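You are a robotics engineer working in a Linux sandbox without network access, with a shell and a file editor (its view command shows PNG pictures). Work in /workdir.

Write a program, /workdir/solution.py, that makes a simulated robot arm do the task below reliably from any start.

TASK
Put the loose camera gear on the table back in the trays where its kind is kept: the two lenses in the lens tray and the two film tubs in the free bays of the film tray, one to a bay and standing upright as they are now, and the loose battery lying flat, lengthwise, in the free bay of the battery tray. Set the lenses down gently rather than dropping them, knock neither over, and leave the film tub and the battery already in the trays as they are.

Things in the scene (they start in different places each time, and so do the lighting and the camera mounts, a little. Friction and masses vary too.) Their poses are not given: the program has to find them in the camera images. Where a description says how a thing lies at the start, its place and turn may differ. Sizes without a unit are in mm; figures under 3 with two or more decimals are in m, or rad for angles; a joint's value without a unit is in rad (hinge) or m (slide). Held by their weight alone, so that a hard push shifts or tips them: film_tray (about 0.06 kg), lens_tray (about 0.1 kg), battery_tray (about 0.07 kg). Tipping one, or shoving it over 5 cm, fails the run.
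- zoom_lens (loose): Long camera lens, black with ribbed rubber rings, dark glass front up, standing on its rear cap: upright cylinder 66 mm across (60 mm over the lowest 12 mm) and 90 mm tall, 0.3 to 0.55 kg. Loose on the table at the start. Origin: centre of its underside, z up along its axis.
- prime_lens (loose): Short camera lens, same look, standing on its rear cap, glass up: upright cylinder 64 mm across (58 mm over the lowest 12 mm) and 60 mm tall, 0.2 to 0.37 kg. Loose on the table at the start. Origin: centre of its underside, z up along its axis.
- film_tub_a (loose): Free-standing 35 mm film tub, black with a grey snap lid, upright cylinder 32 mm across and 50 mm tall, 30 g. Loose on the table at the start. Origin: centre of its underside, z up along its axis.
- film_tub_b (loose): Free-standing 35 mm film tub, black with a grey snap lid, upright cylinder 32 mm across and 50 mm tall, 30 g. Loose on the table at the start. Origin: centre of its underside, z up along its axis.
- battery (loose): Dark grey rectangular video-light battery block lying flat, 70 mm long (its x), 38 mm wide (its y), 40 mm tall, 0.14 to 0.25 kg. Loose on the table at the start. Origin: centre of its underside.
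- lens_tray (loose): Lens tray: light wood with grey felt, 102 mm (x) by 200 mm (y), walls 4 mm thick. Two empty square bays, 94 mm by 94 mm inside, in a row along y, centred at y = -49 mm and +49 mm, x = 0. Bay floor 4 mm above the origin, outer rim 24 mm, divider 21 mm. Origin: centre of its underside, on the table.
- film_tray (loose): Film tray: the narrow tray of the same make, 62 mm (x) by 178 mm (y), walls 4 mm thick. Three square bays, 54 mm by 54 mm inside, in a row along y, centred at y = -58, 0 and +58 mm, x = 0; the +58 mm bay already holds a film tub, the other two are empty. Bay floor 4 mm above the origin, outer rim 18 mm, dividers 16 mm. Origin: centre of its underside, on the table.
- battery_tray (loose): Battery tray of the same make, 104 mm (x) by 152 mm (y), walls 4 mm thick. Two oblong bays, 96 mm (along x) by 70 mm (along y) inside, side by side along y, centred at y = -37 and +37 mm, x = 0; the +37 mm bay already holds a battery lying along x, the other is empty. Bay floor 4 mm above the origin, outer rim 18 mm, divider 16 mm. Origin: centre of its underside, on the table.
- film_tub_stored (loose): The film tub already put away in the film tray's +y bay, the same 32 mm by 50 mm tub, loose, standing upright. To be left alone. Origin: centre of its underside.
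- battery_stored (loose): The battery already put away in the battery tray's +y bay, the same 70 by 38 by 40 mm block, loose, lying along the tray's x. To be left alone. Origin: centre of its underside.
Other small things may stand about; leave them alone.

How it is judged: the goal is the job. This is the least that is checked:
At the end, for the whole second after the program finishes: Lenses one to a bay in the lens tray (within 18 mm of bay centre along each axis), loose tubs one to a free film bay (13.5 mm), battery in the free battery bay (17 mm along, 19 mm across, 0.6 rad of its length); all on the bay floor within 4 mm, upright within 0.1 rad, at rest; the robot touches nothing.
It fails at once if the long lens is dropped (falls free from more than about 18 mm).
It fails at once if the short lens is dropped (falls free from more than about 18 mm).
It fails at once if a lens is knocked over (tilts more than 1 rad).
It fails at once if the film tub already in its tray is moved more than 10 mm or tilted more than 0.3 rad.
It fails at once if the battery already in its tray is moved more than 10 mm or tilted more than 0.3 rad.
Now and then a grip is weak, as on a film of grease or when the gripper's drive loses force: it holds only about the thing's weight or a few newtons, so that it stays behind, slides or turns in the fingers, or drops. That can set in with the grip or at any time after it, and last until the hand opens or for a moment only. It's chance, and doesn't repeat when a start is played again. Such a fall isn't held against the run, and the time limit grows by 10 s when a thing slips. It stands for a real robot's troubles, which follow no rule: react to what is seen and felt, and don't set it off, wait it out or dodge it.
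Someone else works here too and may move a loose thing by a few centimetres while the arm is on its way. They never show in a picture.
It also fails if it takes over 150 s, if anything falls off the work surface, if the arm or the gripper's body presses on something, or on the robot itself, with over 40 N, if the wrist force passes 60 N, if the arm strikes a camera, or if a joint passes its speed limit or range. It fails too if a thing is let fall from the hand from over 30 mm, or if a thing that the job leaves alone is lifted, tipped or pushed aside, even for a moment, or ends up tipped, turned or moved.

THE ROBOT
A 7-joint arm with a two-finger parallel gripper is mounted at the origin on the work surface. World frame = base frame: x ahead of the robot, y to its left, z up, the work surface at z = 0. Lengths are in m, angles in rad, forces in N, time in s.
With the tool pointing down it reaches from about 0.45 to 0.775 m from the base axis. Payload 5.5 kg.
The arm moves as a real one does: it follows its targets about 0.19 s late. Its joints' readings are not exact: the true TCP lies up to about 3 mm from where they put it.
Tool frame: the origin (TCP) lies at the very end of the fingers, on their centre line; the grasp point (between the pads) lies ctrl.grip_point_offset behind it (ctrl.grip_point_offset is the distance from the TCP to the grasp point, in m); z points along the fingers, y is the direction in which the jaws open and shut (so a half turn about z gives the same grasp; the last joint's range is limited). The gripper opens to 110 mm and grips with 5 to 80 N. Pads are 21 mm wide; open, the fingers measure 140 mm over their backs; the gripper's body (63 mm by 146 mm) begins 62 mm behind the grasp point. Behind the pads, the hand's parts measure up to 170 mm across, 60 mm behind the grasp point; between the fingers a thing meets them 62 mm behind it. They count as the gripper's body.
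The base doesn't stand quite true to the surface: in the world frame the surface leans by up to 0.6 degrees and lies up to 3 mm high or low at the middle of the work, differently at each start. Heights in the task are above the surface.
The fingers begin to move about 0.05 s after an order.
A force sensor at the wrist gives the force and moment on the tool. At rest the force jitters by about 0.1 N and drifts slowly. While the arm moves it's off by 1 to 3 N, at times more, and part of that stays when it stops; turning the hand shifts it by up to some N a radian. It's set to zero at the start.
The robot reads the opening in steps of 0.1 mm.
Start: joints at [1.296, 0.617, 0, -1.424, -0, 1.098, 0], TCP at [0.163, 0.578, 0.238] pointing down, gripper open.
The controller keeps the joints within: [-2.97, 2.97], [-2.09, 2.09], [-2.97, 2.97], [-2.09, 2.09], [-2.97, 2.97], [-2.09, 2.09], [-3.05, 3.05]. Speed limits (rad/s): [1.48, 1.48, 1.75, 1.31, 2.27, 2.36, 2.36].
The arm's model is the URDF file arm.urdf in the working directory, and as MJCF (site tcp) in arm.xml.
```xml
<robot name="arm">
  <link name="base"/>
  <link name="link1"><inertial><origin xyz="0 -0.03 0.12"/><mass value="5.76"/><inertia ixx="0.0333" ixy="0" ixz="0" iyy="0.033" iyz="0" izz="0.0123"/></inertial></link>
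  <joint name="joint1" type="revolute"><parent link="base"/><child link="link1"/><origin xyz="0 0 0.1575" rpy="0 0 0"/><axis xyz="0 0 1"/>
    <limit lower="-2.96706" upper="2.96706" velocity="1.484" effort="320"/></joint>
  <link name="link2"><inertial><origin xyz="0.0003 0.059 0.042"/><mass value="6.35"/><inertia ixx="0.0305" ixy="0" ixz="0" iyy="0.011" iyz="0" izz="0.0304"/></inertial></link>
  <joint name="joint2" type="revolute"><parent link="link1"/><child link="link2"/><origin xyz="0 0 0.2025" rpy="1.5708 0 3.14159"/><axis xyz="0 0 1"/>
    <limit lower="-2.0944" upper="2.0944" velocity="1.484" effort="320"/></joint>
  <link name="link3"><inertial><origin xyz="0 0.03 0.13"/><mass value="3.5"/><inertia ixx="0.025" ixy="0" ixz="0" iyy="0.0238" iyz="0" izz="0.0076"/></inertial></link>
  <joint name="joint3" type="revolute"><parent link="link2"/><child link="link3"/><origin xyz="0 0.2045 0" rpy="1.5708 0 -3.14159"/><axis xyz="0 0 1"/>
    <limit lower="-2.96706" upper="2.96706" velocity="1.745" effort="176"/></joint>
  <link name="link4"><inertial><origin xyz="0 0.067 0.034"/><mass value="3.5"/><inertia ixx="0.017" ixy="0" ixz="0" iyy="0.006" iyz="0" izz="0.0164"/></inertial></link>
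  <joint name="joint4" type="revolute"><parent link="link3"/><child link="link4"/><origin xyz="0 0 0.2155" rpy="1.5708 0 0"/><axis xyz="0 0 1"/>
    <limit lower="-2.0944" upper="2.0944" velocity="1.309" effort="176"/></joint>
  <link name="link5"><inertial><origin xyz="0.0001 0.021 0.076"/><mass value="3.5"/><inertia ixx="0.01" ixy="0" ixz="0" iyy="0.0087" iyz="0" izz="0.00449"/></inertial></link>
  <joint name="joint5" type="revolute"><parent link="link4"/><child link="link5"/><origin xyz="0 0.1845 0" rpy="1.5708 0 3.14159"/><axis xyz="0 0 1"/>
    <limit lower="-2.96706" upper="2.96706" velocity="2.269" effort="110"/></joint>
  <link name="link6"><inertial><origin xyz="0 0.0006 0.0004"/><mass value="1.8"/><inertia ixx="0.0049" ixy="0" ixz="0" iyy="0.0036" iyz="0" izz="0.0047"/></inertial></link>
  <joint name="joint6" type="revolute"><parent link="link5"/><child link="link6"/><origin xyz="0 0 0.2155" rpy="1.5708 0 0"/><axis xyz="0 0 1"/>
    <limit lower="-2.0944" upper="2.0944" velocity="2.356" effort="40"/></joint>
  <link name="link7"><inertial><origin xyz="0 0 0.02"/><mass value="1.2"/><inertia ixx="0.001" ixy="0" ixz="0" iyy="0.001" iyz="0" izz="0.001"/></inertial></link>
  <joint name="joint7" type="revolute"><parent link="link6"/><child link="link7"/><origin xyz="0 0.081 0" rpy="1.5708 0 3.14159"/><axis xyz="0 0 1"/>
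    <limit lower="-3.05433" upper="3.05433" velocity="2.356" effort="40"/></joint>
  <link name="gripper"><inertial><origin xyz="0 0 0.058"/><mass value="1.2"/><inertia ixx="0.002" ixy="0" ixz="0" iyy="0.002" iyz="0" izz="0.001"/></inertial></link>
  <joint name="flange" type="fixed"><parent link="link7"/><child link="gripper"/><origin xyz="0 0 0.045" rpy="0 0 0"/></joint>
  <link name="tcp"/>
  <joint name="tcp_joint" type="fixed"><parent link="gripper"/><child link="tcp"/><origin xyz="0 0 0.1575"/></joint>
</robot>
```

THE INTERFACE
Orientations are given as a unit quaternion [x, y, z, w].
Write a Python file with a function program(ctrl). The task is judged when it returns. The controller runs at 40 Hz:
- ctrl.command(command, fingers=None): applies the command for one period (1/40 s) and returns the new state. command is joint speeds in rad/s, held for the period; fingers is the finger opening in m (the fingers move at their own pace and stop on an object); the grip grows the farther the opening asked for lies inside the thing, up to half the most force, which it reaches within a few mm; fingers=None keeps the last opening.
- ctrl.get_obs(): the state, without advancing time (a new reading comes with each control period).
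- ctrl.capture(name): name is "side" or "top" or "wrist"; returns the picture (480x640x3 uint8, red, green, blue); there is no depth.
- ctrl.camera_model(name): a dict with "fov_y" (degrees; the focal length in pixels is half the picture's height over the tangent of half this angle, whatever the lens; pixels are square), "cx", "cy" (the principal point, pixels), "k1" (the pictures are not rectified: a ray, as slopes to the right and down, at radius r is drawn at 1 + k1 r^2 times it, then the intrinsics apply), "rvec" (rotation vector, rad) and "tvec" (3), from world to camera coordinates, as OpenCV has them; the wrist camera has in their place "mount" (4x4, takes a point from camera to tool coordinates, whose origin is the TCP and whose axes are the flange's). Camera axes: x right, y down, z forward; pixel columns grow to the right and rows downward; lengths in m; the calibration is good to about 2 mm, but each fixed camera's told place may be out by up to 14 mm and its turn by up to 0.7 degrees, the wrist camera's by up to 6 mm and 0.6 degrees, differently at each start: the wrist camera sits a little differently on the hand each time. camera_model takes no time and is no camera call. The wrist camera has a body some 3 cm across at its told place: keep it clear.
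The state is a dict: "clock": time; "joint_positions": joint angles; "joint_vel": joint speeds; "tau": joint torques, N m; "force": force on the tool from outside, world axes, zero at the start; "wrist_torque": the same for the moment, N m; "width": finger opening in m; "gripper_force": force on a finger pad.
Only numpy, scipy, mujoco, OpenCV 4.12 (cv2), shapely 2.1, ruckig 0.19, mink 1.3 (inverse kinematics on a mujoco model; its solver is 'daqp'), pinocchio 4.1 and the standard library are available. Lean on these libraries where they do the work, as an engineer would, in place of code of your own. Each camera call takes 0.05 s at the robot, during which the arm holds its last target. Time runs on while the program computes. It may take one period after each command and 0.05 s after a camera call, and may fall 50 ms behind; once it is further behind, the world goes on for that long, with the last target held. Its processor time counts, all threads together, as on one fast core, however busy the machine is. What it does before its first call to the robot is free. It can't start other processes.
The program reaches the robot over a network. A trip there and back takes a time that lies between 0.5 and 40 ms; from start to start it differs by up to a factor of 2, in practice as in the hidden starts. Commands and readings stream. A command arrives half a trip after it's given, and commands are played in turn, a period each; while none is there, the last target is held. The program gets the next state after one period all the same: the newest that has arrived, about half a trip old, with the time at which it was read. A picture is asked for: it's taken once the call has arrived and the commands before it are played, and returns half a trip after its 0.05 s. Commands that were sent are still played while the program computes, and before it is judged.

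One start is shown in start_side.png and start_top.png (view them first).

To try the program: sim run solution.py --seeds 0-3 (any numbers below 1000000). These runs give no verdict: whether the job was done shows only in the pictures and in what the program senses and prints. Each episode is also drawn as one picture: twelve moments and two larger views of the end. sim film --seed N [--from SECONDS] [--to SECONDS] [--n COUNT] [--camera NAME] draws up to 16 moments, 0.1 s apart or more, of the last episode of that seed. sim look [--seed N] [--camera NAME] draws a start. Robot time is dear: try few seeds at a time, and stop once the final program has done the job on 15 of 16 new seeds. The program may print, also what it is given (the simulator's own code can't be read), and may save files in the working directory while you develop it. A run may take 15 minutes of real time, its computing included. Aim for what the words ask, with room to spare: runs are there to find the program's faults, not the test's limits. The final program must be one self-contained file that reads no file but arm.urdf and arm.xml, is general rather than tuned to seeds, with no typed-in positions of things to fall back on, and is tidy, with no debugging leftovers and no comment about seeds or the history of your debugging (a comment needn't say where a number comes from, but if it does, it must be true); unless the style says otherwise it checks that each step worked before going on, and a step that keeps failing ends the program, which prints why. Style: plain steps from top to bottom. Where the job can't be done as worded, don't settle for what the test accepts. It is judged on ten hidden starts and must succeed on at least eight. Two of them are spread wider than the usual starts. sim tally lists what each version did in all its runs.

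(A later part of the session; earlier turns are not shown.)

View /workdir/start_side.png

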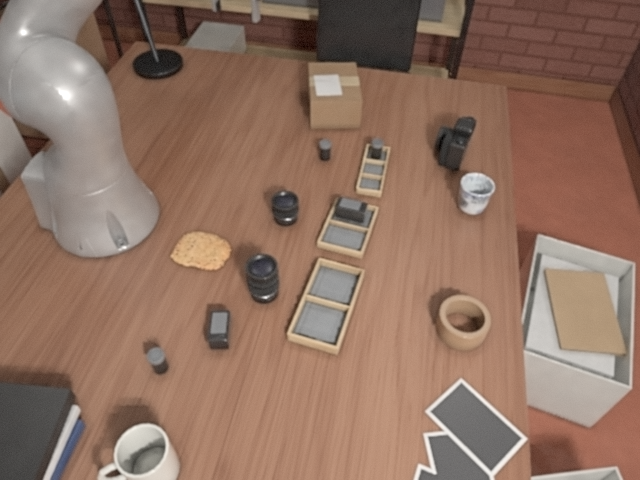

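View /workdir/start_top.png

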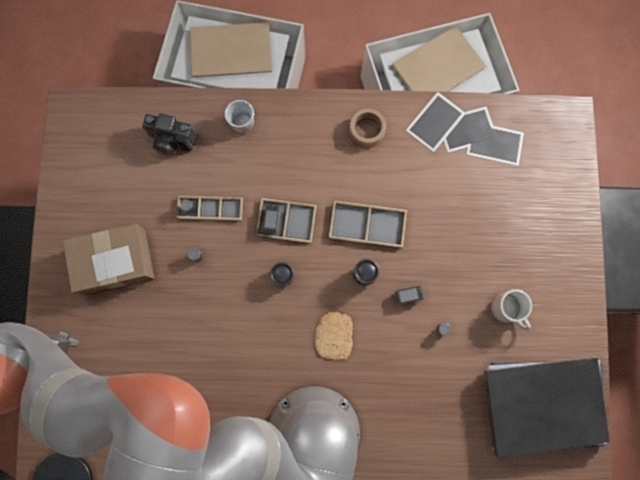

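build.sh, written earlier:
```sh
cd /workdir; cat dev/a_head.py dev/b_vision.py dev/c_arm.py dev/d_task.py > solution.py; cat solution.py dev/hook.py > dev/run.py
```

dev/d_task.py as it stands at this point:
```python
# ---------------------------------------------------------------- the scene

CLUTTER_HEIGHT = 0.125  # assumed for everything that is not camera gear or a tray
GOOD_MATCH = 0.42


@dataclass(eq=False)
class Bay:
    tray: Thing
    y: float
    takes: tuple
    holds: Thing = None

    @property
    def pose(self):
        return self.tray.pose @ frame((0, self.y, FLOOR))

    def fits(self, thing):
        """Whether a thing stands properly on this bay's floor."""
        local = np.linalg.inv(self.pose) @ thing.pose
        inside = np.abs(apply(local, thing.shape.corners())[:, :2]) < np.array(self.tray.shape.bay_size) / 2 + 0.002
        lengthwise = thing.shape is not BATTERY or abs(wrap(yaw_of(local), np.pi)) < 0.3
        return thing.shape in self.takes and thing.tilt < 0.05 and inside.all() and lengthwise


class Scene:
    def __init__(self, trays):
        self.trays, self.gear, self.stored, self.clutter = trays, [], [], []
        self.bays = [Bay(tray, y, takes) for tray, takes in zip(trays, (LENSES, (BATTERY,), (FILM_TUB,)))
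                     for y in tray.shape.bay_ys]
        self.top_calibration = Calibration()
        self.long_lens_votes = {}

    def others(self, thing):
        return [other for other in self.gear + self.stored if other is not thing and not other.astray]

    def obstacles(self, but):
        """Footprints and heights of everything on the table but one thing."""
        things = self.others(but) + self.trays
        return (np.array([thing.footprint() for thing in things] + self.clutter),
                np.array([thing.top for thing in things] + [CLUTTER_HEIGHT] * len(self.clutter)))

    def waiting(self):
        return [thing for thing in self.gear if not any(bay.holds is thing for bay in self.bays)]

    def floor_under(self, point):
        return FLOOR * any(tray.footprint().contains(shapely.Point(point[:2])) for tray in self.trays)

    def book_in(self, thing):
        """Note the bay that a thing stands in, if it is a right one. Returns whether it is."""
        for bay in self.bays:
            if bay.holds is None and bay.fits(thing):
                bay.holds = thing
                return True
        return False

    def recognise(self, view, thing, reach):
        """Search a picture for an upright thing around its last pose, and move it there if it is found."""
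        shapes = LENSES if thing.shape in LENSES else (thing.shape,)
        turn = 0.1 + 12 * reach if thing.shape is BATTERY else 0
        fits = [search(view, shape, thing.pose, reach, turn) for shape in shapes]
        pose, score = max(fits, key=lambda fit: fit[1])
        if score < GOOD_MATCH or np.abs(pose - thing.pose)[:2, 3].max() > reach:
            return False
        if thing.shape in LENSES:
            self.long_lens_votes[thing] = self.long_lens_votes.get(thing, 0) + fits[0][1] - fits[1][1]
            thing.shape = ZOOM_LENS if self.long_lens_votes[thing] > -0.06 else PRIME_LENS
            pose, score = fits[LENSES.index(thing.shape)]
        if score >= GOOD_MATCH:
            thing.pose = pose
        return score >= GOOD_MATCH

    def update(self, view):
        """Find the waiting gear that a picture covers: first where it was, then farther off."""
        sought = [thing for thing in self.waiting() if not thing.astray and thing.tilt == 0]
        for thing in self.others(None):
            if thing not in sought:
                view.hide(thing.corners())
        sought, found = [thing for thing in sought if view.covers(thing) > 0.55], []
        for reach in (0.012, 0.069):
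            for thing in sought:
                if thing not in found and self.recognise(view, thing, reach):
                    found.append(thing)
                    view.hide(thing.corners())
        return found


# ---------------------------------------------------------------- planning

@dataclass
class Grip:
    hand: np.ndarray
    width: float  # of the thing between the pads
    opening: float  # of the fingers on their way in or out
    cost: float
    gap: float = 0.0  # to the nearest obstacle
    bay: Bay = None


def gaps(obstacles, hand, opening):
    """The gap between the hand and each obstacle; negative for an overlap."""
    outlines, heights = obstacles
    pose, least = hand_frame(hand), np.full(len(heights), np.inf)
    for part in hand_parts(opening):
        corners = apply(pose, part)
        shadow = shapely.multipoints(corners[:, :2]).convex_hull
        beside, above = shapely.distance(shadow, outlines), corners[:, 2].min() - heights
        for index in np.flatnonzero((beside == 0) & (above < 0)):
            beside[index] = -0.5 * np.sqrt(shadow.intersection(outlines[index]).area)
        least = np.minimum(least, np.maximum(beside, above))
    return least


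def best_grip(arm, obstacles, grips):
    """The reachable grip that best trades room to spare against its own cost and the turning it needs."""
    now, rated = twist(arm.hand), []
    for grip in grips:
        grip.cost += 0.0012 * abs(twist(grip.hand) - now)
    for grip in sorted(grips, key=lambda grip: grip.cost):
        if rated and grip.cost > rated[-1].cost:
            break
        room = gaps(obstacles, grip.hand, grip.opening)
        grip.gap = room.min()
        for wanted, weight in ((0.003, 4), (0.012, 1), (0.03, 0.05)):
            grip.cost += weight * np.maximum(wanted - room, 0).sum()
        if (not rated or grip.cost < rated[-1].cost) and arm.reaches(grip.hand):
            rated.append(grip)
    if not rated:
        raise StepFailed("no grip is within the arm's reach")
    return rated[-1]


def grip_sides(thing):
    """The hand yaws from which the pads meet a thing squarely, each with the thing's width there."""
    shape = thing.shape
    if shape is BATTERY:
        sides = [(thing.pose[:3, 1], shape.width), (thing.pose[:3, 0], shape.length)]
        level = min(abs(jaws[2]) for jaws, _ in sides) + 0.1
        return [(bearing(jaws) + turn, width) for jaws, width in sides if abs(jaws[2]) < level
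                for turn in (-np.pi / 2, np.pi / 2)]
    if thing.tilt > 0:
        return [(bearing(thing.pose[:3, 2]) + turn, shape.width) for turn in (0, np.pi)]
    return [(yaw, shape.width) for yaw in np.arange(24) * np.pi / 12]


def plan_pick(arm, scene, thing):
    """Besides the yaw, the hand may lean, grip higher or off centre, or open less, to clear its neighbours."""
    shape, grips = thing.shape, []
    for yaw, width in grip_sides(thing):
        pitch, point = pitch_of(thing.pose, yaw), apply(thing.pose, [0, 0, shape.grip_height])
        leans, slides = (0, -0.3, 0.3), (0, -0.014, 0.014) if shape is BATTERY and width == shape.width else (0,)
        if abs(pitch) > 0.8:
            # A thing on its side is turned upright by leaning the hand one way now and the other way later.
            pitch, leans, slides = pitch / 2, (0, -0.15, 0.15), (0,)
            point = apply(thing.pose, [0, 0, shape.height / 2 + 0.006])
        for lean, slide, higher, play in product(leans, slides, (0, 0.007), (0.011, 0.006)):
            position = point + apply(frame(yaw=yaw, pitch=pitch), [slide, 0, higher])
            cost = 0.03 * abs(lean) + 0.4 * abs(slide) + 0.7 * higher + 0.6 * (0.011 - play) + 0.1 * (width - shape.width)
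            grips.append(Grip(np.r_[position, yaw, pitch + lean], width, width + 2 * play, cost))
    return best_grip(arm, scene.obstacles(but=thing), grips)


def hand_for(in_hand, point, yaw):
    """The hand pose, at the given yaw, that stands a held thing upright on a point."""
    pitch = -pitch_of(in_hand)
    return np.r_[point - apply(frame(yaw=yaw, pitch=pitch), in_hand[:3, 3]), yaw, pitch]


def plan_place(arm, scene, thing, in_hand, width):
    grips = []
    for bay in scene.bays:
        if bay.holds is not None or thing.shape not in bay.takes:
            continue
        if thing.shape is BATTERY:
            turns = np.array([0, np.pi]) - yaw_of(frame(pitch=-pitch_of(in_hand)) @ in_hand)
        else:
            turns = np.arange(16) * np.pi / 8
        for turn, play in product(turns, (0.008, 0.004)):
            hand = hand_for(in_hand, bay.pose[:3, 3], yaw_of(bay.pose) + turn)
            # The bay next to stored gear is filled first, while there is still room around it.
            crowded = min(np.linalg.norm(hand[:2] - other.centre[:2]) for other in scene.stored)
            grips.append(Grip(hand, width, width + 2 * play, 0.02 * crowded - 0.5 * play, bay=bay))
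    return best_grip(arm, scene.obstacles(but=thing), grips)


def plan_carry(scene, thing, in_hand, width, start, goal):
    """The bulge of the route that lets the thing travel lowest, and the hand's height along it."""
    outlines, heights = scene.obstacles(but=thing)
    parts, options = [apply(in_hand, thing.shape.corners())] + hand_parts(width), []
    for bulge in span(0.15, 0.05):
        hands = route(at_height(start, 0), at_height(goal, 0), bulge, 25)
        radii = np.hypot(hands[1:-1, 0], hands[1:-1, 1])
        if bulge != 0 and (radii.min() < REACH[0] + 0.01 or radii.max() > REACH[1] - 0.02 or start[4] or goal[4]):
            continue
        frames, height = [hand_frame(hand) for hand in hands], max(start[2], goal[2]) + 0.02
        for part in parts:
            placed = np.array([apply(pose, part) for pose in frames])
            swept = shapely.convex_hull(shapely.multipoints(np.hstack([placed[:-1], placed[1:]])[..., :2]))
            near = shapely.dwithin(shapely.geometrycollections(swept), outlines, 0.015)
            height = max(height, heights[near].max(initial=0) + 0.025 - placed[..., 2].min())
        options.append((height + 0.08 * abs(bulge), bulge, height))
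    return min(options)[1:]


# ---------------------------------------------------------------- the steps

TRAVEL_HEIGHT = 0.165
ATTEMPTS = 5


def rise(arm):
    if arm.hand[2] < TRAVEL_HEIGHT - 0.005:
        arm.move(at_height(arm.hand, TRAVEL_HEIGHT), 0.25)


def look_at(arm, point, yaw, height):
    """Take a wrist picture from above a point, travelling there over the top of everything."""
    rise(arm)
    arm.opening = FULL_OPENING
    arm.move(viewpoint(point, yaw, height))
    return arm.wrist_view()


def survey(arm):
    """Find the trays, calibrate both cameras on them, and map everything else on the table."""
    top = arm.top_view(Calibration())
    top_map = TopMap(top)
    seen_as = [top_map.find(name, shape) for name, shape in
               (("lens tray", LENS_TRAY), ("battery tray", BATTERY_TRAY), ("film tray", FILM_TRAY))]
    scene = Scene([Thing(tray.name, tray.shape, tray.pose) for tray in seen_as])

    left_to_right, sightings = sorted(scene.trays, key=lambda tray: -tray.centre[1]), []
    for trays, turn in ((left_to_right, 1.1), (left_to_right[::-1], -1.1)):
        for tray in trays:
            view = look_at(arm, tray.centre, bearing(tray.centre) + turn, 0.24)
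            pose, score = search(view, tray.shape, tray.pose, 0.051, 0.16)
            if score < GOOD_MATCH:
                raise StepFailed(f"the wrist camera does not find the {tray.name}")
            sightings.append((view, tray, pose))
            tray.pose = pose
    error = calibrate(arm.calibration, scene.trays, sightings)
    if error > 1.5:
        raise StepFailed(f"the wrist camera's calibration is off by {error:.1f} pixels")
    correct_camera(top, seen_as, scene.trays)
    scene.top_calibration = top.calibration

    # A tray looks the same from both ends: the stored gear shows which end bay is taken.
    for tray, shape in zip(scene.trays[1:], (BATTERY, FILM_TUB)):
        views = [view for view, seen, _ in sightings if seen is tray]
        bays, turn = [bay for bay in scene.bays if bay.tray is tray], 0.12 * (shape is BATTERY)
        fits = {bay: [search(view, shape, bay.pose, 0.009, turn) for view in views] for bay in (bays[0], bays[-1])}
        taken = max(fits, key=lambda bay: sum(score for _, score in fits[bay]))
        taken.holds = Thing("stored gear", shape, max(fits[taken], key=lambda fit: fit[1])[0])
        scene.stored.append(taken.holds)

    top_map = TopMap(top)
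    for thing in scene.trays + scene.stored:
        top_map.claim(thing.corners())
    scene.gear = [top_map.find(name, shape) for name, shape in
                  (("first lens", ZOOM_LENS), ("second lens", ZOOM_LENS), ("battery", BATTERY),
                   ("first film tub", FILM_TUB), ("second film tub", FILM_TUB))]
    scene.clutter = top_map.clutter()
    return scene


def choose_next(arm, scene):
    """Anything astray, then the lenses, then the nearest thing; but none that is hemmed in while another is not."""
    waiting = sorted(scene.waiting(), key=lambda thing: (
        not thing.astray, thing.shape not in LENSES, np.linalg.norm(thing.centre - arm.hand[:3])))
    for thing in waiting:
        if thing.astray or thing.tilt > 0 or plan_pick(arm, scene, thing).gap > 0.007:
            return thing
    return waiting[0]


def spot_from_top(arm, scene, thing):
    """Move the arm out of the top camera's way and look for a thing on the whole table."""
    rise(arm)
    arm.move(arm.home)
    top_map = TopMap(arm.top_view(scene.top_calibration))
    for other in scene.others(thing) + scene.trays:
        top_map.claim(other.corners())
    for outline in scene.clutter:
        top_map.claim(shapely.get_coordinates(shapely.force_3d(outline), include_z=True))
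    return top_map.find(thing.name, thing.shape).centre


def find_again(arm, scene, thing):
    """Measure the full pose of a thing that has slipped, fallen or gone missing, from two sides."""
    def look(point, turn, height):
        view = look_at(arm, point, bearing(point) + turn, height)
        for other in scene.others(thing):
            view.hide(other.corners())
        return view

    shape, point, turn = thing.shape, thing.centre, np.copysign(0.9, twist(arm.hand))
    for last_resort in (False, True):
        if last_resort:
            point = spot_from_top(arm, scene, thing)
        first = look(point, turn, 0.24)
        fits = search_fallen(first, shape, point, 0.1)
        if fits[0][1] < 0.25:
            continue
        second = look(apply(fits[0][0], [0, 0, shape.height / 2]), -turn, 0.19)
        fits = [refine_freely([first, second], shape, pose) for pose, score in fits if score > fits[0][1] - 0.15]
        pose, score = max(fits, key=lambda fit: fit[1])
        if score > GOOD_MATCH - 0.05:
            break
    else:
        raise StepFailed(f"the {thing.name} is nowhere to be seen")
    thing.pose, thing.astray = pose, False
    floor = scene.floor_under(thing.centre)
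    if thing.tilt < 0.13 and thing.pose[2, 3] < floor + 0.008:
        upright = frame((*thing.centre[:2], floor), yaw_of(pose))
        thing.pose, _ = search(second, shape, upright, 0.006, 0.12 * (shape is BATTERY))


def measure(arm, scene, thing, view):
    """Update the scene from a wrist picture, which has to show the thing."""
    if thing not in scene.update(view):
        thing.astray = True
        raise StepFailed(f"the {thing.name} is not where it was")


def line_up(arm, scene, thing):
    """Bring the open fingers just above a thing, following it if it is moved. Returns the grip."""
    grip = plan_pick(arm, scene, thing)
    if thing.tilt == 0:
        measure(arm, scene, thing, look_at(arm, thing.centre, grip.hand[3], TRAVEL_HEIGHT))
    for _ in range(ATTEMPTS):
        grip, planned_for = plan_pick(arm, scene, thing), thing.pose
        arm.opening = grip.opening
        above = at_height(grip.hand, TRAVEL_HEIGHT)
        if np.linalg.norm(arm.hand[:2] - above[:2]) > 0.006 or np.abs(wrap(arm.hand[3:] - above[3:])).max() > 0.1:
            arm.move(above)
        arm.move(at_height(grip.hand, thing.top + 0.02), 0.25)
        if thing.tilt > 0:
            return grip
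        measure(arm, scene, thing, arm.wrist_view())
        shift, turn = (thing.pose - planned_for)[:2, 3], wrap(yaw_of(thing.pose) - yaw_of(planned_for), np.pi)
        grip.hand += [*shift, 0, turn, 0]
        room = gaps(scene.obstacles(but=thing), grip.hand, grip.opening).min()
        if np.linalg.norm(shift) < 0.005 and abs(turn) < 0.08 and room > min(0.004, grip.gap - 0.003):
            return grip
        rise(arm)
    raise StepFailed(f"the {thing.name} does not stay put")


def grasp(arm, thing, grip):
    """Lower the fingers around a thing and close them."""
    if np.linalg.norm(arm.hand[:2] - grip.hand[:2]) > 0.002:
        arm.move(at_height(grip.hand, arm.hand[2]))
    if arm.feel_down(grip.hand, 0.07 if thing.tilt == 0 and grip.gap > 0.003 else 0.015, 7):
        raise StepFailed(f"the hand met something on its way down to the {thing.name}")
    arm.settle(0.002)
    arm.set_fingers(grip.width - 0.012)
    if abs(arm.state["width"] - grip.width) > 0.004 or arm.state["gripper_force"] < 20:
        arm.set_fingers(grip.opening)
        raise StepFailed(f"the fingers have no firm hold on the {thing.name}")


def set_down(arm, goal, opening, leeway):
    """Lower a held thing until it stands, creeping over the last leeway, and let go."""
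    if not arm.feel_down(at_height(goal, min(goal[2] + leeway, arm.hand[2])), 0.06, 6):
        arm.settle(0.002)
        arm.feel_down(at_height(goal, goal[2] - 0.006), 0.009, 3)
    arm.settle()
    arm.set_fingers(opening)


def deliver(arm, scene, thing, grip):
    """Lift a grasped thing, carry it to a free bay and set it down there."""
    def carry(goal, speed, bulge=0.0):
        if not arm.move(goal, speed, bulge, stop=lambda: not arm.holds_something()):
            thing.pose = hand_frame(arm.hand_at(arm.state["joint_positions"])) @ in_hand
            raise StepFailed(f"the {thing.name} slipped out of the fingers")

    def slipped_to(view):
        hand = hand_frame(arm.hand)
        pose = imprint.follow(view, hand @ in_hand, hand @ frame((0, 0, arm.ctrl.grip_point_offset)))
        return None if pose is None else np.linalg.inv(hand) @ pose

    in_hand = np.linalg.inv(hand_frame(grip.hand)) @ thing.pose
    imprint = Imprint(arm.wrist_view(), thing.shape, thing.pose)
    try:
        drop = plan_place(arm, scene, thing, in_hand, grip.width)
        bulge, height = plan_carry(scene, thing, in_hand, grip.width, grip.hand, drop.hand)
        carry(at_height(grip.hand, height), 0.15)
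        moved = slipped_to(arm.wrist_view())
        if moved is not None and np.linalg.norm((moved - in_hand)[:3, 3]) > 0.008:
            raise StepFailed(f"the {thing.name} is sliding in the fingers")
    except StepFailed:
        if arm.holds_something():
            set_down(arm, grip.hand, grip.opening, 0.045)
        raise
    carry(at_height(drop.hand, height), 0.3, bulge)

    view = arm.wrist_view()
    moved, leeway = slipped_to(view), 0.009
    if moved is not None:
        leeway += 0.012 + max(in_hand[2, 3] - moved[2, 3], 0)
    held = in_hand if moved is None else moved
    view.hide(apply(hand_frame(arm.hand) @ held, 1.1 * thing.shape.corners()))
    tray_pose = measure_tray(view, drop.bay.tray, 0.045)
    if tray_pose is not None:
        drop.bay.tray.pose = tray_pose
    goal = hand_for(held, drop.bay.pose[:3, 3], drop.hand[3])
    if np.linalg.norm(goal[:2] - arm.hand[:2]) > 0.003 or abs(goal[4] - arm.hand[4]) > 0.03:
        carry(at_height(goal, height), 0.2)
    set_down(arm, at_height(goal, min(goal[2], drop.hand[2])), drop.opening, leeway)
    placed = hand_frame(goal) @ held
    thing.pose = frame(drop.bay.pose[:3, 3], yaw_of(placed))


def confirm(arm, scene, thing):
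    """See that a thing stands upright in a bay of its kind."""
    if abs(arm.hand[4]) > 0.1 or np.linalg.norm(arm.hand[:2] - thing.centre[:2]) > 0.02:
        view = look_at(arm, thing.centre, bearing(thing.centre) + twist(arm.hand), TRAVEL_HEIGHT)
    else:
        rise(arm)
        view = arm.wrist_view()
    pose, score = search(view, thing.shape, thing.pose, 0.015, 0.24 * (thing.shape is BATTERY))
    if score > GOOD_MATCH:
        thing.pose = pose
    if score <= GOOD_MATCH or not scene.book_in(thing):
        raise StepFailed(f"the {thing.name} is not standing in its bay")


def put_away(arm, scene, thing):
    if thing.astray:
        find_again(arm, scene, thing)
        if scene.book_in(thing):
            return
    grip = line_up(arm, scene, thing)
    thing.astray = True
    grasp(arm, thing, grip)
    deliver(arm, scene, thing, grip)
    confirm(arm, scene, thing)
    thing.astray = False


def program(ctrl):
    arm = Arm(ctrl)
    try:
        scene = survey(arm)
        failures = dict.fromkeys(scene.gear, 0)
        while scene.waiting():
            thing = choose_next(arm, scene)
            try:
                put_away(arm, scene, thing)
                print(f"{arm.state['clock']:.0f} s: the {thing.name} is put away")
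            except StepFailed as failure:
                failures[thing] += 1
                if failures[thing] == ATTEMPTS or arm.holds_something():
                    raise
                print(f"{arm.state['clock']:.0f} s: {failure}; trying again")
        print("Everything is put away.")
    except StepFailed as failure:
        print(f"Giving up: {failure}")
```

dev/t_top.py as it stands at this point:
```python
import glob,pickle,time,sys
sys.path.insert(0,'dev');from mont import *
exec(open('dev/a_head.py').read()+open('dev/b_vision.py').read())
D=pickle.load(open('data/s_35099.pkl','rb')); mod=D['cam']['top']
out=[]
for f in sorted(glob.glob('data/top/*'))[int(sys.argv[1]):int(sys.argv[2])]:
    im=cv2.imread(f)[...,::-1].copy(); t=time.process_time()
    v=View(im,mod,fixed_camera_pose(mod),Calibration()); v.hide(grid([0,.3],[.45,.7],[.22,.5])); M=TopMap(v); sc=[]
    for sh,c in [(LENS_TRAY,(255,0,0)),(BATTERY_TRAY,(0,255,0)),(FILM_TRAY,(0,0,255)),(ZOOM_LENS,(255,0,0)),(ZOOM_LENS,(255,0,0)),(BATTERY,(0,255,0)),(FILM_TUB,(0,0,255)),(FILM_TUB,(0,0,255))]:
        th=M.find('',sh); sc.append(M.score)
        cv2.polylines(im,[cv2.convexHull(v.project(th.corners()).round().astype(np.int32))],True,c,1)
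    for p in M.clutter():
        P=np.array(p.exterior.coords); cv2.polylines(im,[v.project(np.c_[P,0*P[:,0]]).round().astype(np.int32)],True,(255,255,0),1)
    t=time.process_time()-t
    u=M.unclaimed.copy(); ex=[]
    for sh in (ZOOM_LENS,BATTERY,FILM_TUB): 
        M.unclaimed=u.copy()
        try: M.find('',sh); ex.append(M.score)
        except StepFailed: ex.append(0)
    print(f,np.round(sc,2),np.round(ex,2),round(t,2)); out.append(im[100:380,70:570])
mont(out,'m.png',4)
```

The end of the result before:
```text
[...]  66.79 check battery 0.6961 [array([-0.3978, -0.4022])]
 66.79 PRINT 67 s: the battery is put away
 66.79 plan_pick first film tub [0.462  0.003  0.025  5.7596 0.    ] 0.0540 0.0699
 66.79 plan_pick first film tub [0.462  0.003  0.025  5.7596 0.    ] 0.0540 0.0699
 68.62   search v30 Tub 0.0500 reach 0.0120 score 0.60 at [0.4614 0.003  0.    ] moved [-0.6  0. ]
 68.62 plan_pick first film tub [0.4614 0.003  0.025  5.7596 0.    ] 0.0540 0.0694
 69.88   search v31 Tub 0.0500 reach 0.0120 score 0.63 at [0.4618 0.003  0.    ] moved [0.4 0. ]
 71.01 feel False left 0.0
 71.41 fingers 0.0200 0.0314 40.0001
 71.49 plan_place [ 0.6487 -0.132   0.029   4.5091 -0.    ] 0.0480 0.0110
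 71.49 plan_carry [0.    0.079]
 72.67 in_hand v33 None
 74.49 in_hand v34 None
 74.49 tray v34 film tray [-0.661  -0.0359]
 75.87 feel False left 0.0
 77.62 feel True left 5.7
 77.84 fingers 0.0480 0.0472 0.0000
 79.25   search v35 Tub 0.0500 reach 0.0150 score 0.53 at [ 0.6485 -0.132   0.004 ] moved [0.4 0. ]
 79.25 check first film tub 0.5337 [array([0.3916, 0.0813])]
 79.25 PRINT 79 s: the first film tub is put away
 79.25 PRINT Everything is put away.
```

```bash
cd /workdir; python - <<'E'
s=open('dev/d_task.py').read()
s=s.replace('thing.tilt == 0','thing.upright').replace('thing.tilt > 0:','not thing.upright:').replace('thing.tilt > 0 or','not thing.upright or').replace('thing.tilt < 0.05','thing.upright')
s=s.replace('''    if score > GOOD_MATCH:
        thing.pose = pose
    if score <= GOOD_MATCH or''','''    if score > FAIR_MATCH:
        thing.pose = pose
    if score <= FAIR_MATCH or''').replace('GOOD_MATCH - 0.05','FAIR_MATCH').replace('GOOD_MATCH = 0.42\n','GOOD_MATCH = 0.42\nFAIR_MATCH = 0.35  # enough in a tray, where dark gear stands on shaded felt\n')
open('dev/d_task.py','w').write(s)
s=open('dev/a_head.py').read()
s=s.replace('''    @property
    def top(''','''    @property
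    def upright(self):
        return self.tilt < 0.01

    @property
    def top(''')
open('dev/a_head.py','w').write(s)
E
cat > dev/sum.sh <<'E'
cd /workdir; sim run ${2:-dev/run.py} --seeds $1 > dev/out.txt; grep -v -E 'is put away$|drawn' dev/out.txt
for n in $(grep -o 'data/r_[0-9]*' dev/out.txt); do echo "$n: gaps $(grep -E 'plan_p' $n.txt | awk '{print $NF}' | sort -g | head -1) checks $(grep ' check ' $n.txt | sed 's/.* \(0\.[0-9][0-9]\)[0-9]* \[array(\(.*\))\]/\1/' | tr '\n' ' ') maxoff $(grep ' check ' $n.txt | grep -o 'array.*' | grep -o '[0-9]*\.[0-9]*' | sort -g | tail -1)"; grep -E 'in_hand.*array|tray v.*None' $n.txt; done
E
sh dev/build.sh; sh dev/sum.sh 101,122,136,116,138,115
```

```text
seed 101: ran (77.98 s, 3.62 s of it while the program computed)
  peaks (forces smoothed over 0.04 s; joint_speed as a share of its limit): {'wrist_N': 23.65, 'joint_speed': 0.7}
  printed:
    Everything is put away.
    data/r_64909
seed 122: ran (76.06 s, 3.24 s of it while the program computed)
  peaks (forces smoothed over 0.04 s; joint_speed as a share of its limit): {'wrist_N': 23.03, 'joint_speed': 0.7}; upsets: ['zoom_lens was moved 25 mm at 14.5 s']
  printed:
    Everything is put away.
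    data/r_3481
seed 136: ran (82.67 s, 3.58 s of it while the program computed)
  peaks (forces smoothed over 0.04 s; joint_speed as a share of its limit): {'wrist_N': 22.92, 'joint_speed': 0.7}; upsets: ['zoom_lens was moved 29 mm at 15.5 s']
  printed:
    Everything is put away.
    data/r_2029
seed 116: ran (93.02 s, 3.98 s of it while the program computed)
  peaks (forces smoothed over 0.04 s; joint_speed as a share of its limit): {'wrist_N': 32.24, 'joint_speed': 0.7}
  printed:
    31 s: the hand ran into something; trying again
    Everything is put away.
    data/r_27165
seed 138: ran (78.28 s, 3.28 s of it while the program computed)
  peaks (forces smoothed over 0.04 s; joint_speed as a share of its limit): {'wrist_N': 24.8, 'joint_speed': 0.7}
  printed:
    Everything is put away.
    data/r_22983
seed 115: ran (80.97 s, 3.35 s of it while the program computed)
  peaks (forces smoothed over 0.04 s; joint_speed as a share of its limit): {'wrist_N': 32.79, 'joint_speed': 0.7}
  printed:
    Everything is put away.
    data/r_42586
6 run
data/r_64909: gaps 0.0070 checks 0.58 0.51 0.61 0.73 0.62  maxoff 0.956
data/r_3481: gaps 0.0070 checks 0.56 0.52 0.61 0.54 0.74  maxoff 7.0113
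 57.32 tray v29 film tray None
data/r_2029: gaps 0.0061 checks 0.51 0.48 0.64 0.63 0.77  maxoff 0.9895
data/r_27165: gaps 0.0070 checks 0.47 0.60 0.74 0.59 0.64  maxoff 1.8196
data/r_22983: gaps 0.0070 checks 0.51 0.49 0.59 0.78 0.63  maxoff 1.9533
data/r_42586: gaps 0.0070 checks 0.58 0.52 0.72 0.62 0.63  maxoff 1.0514
```

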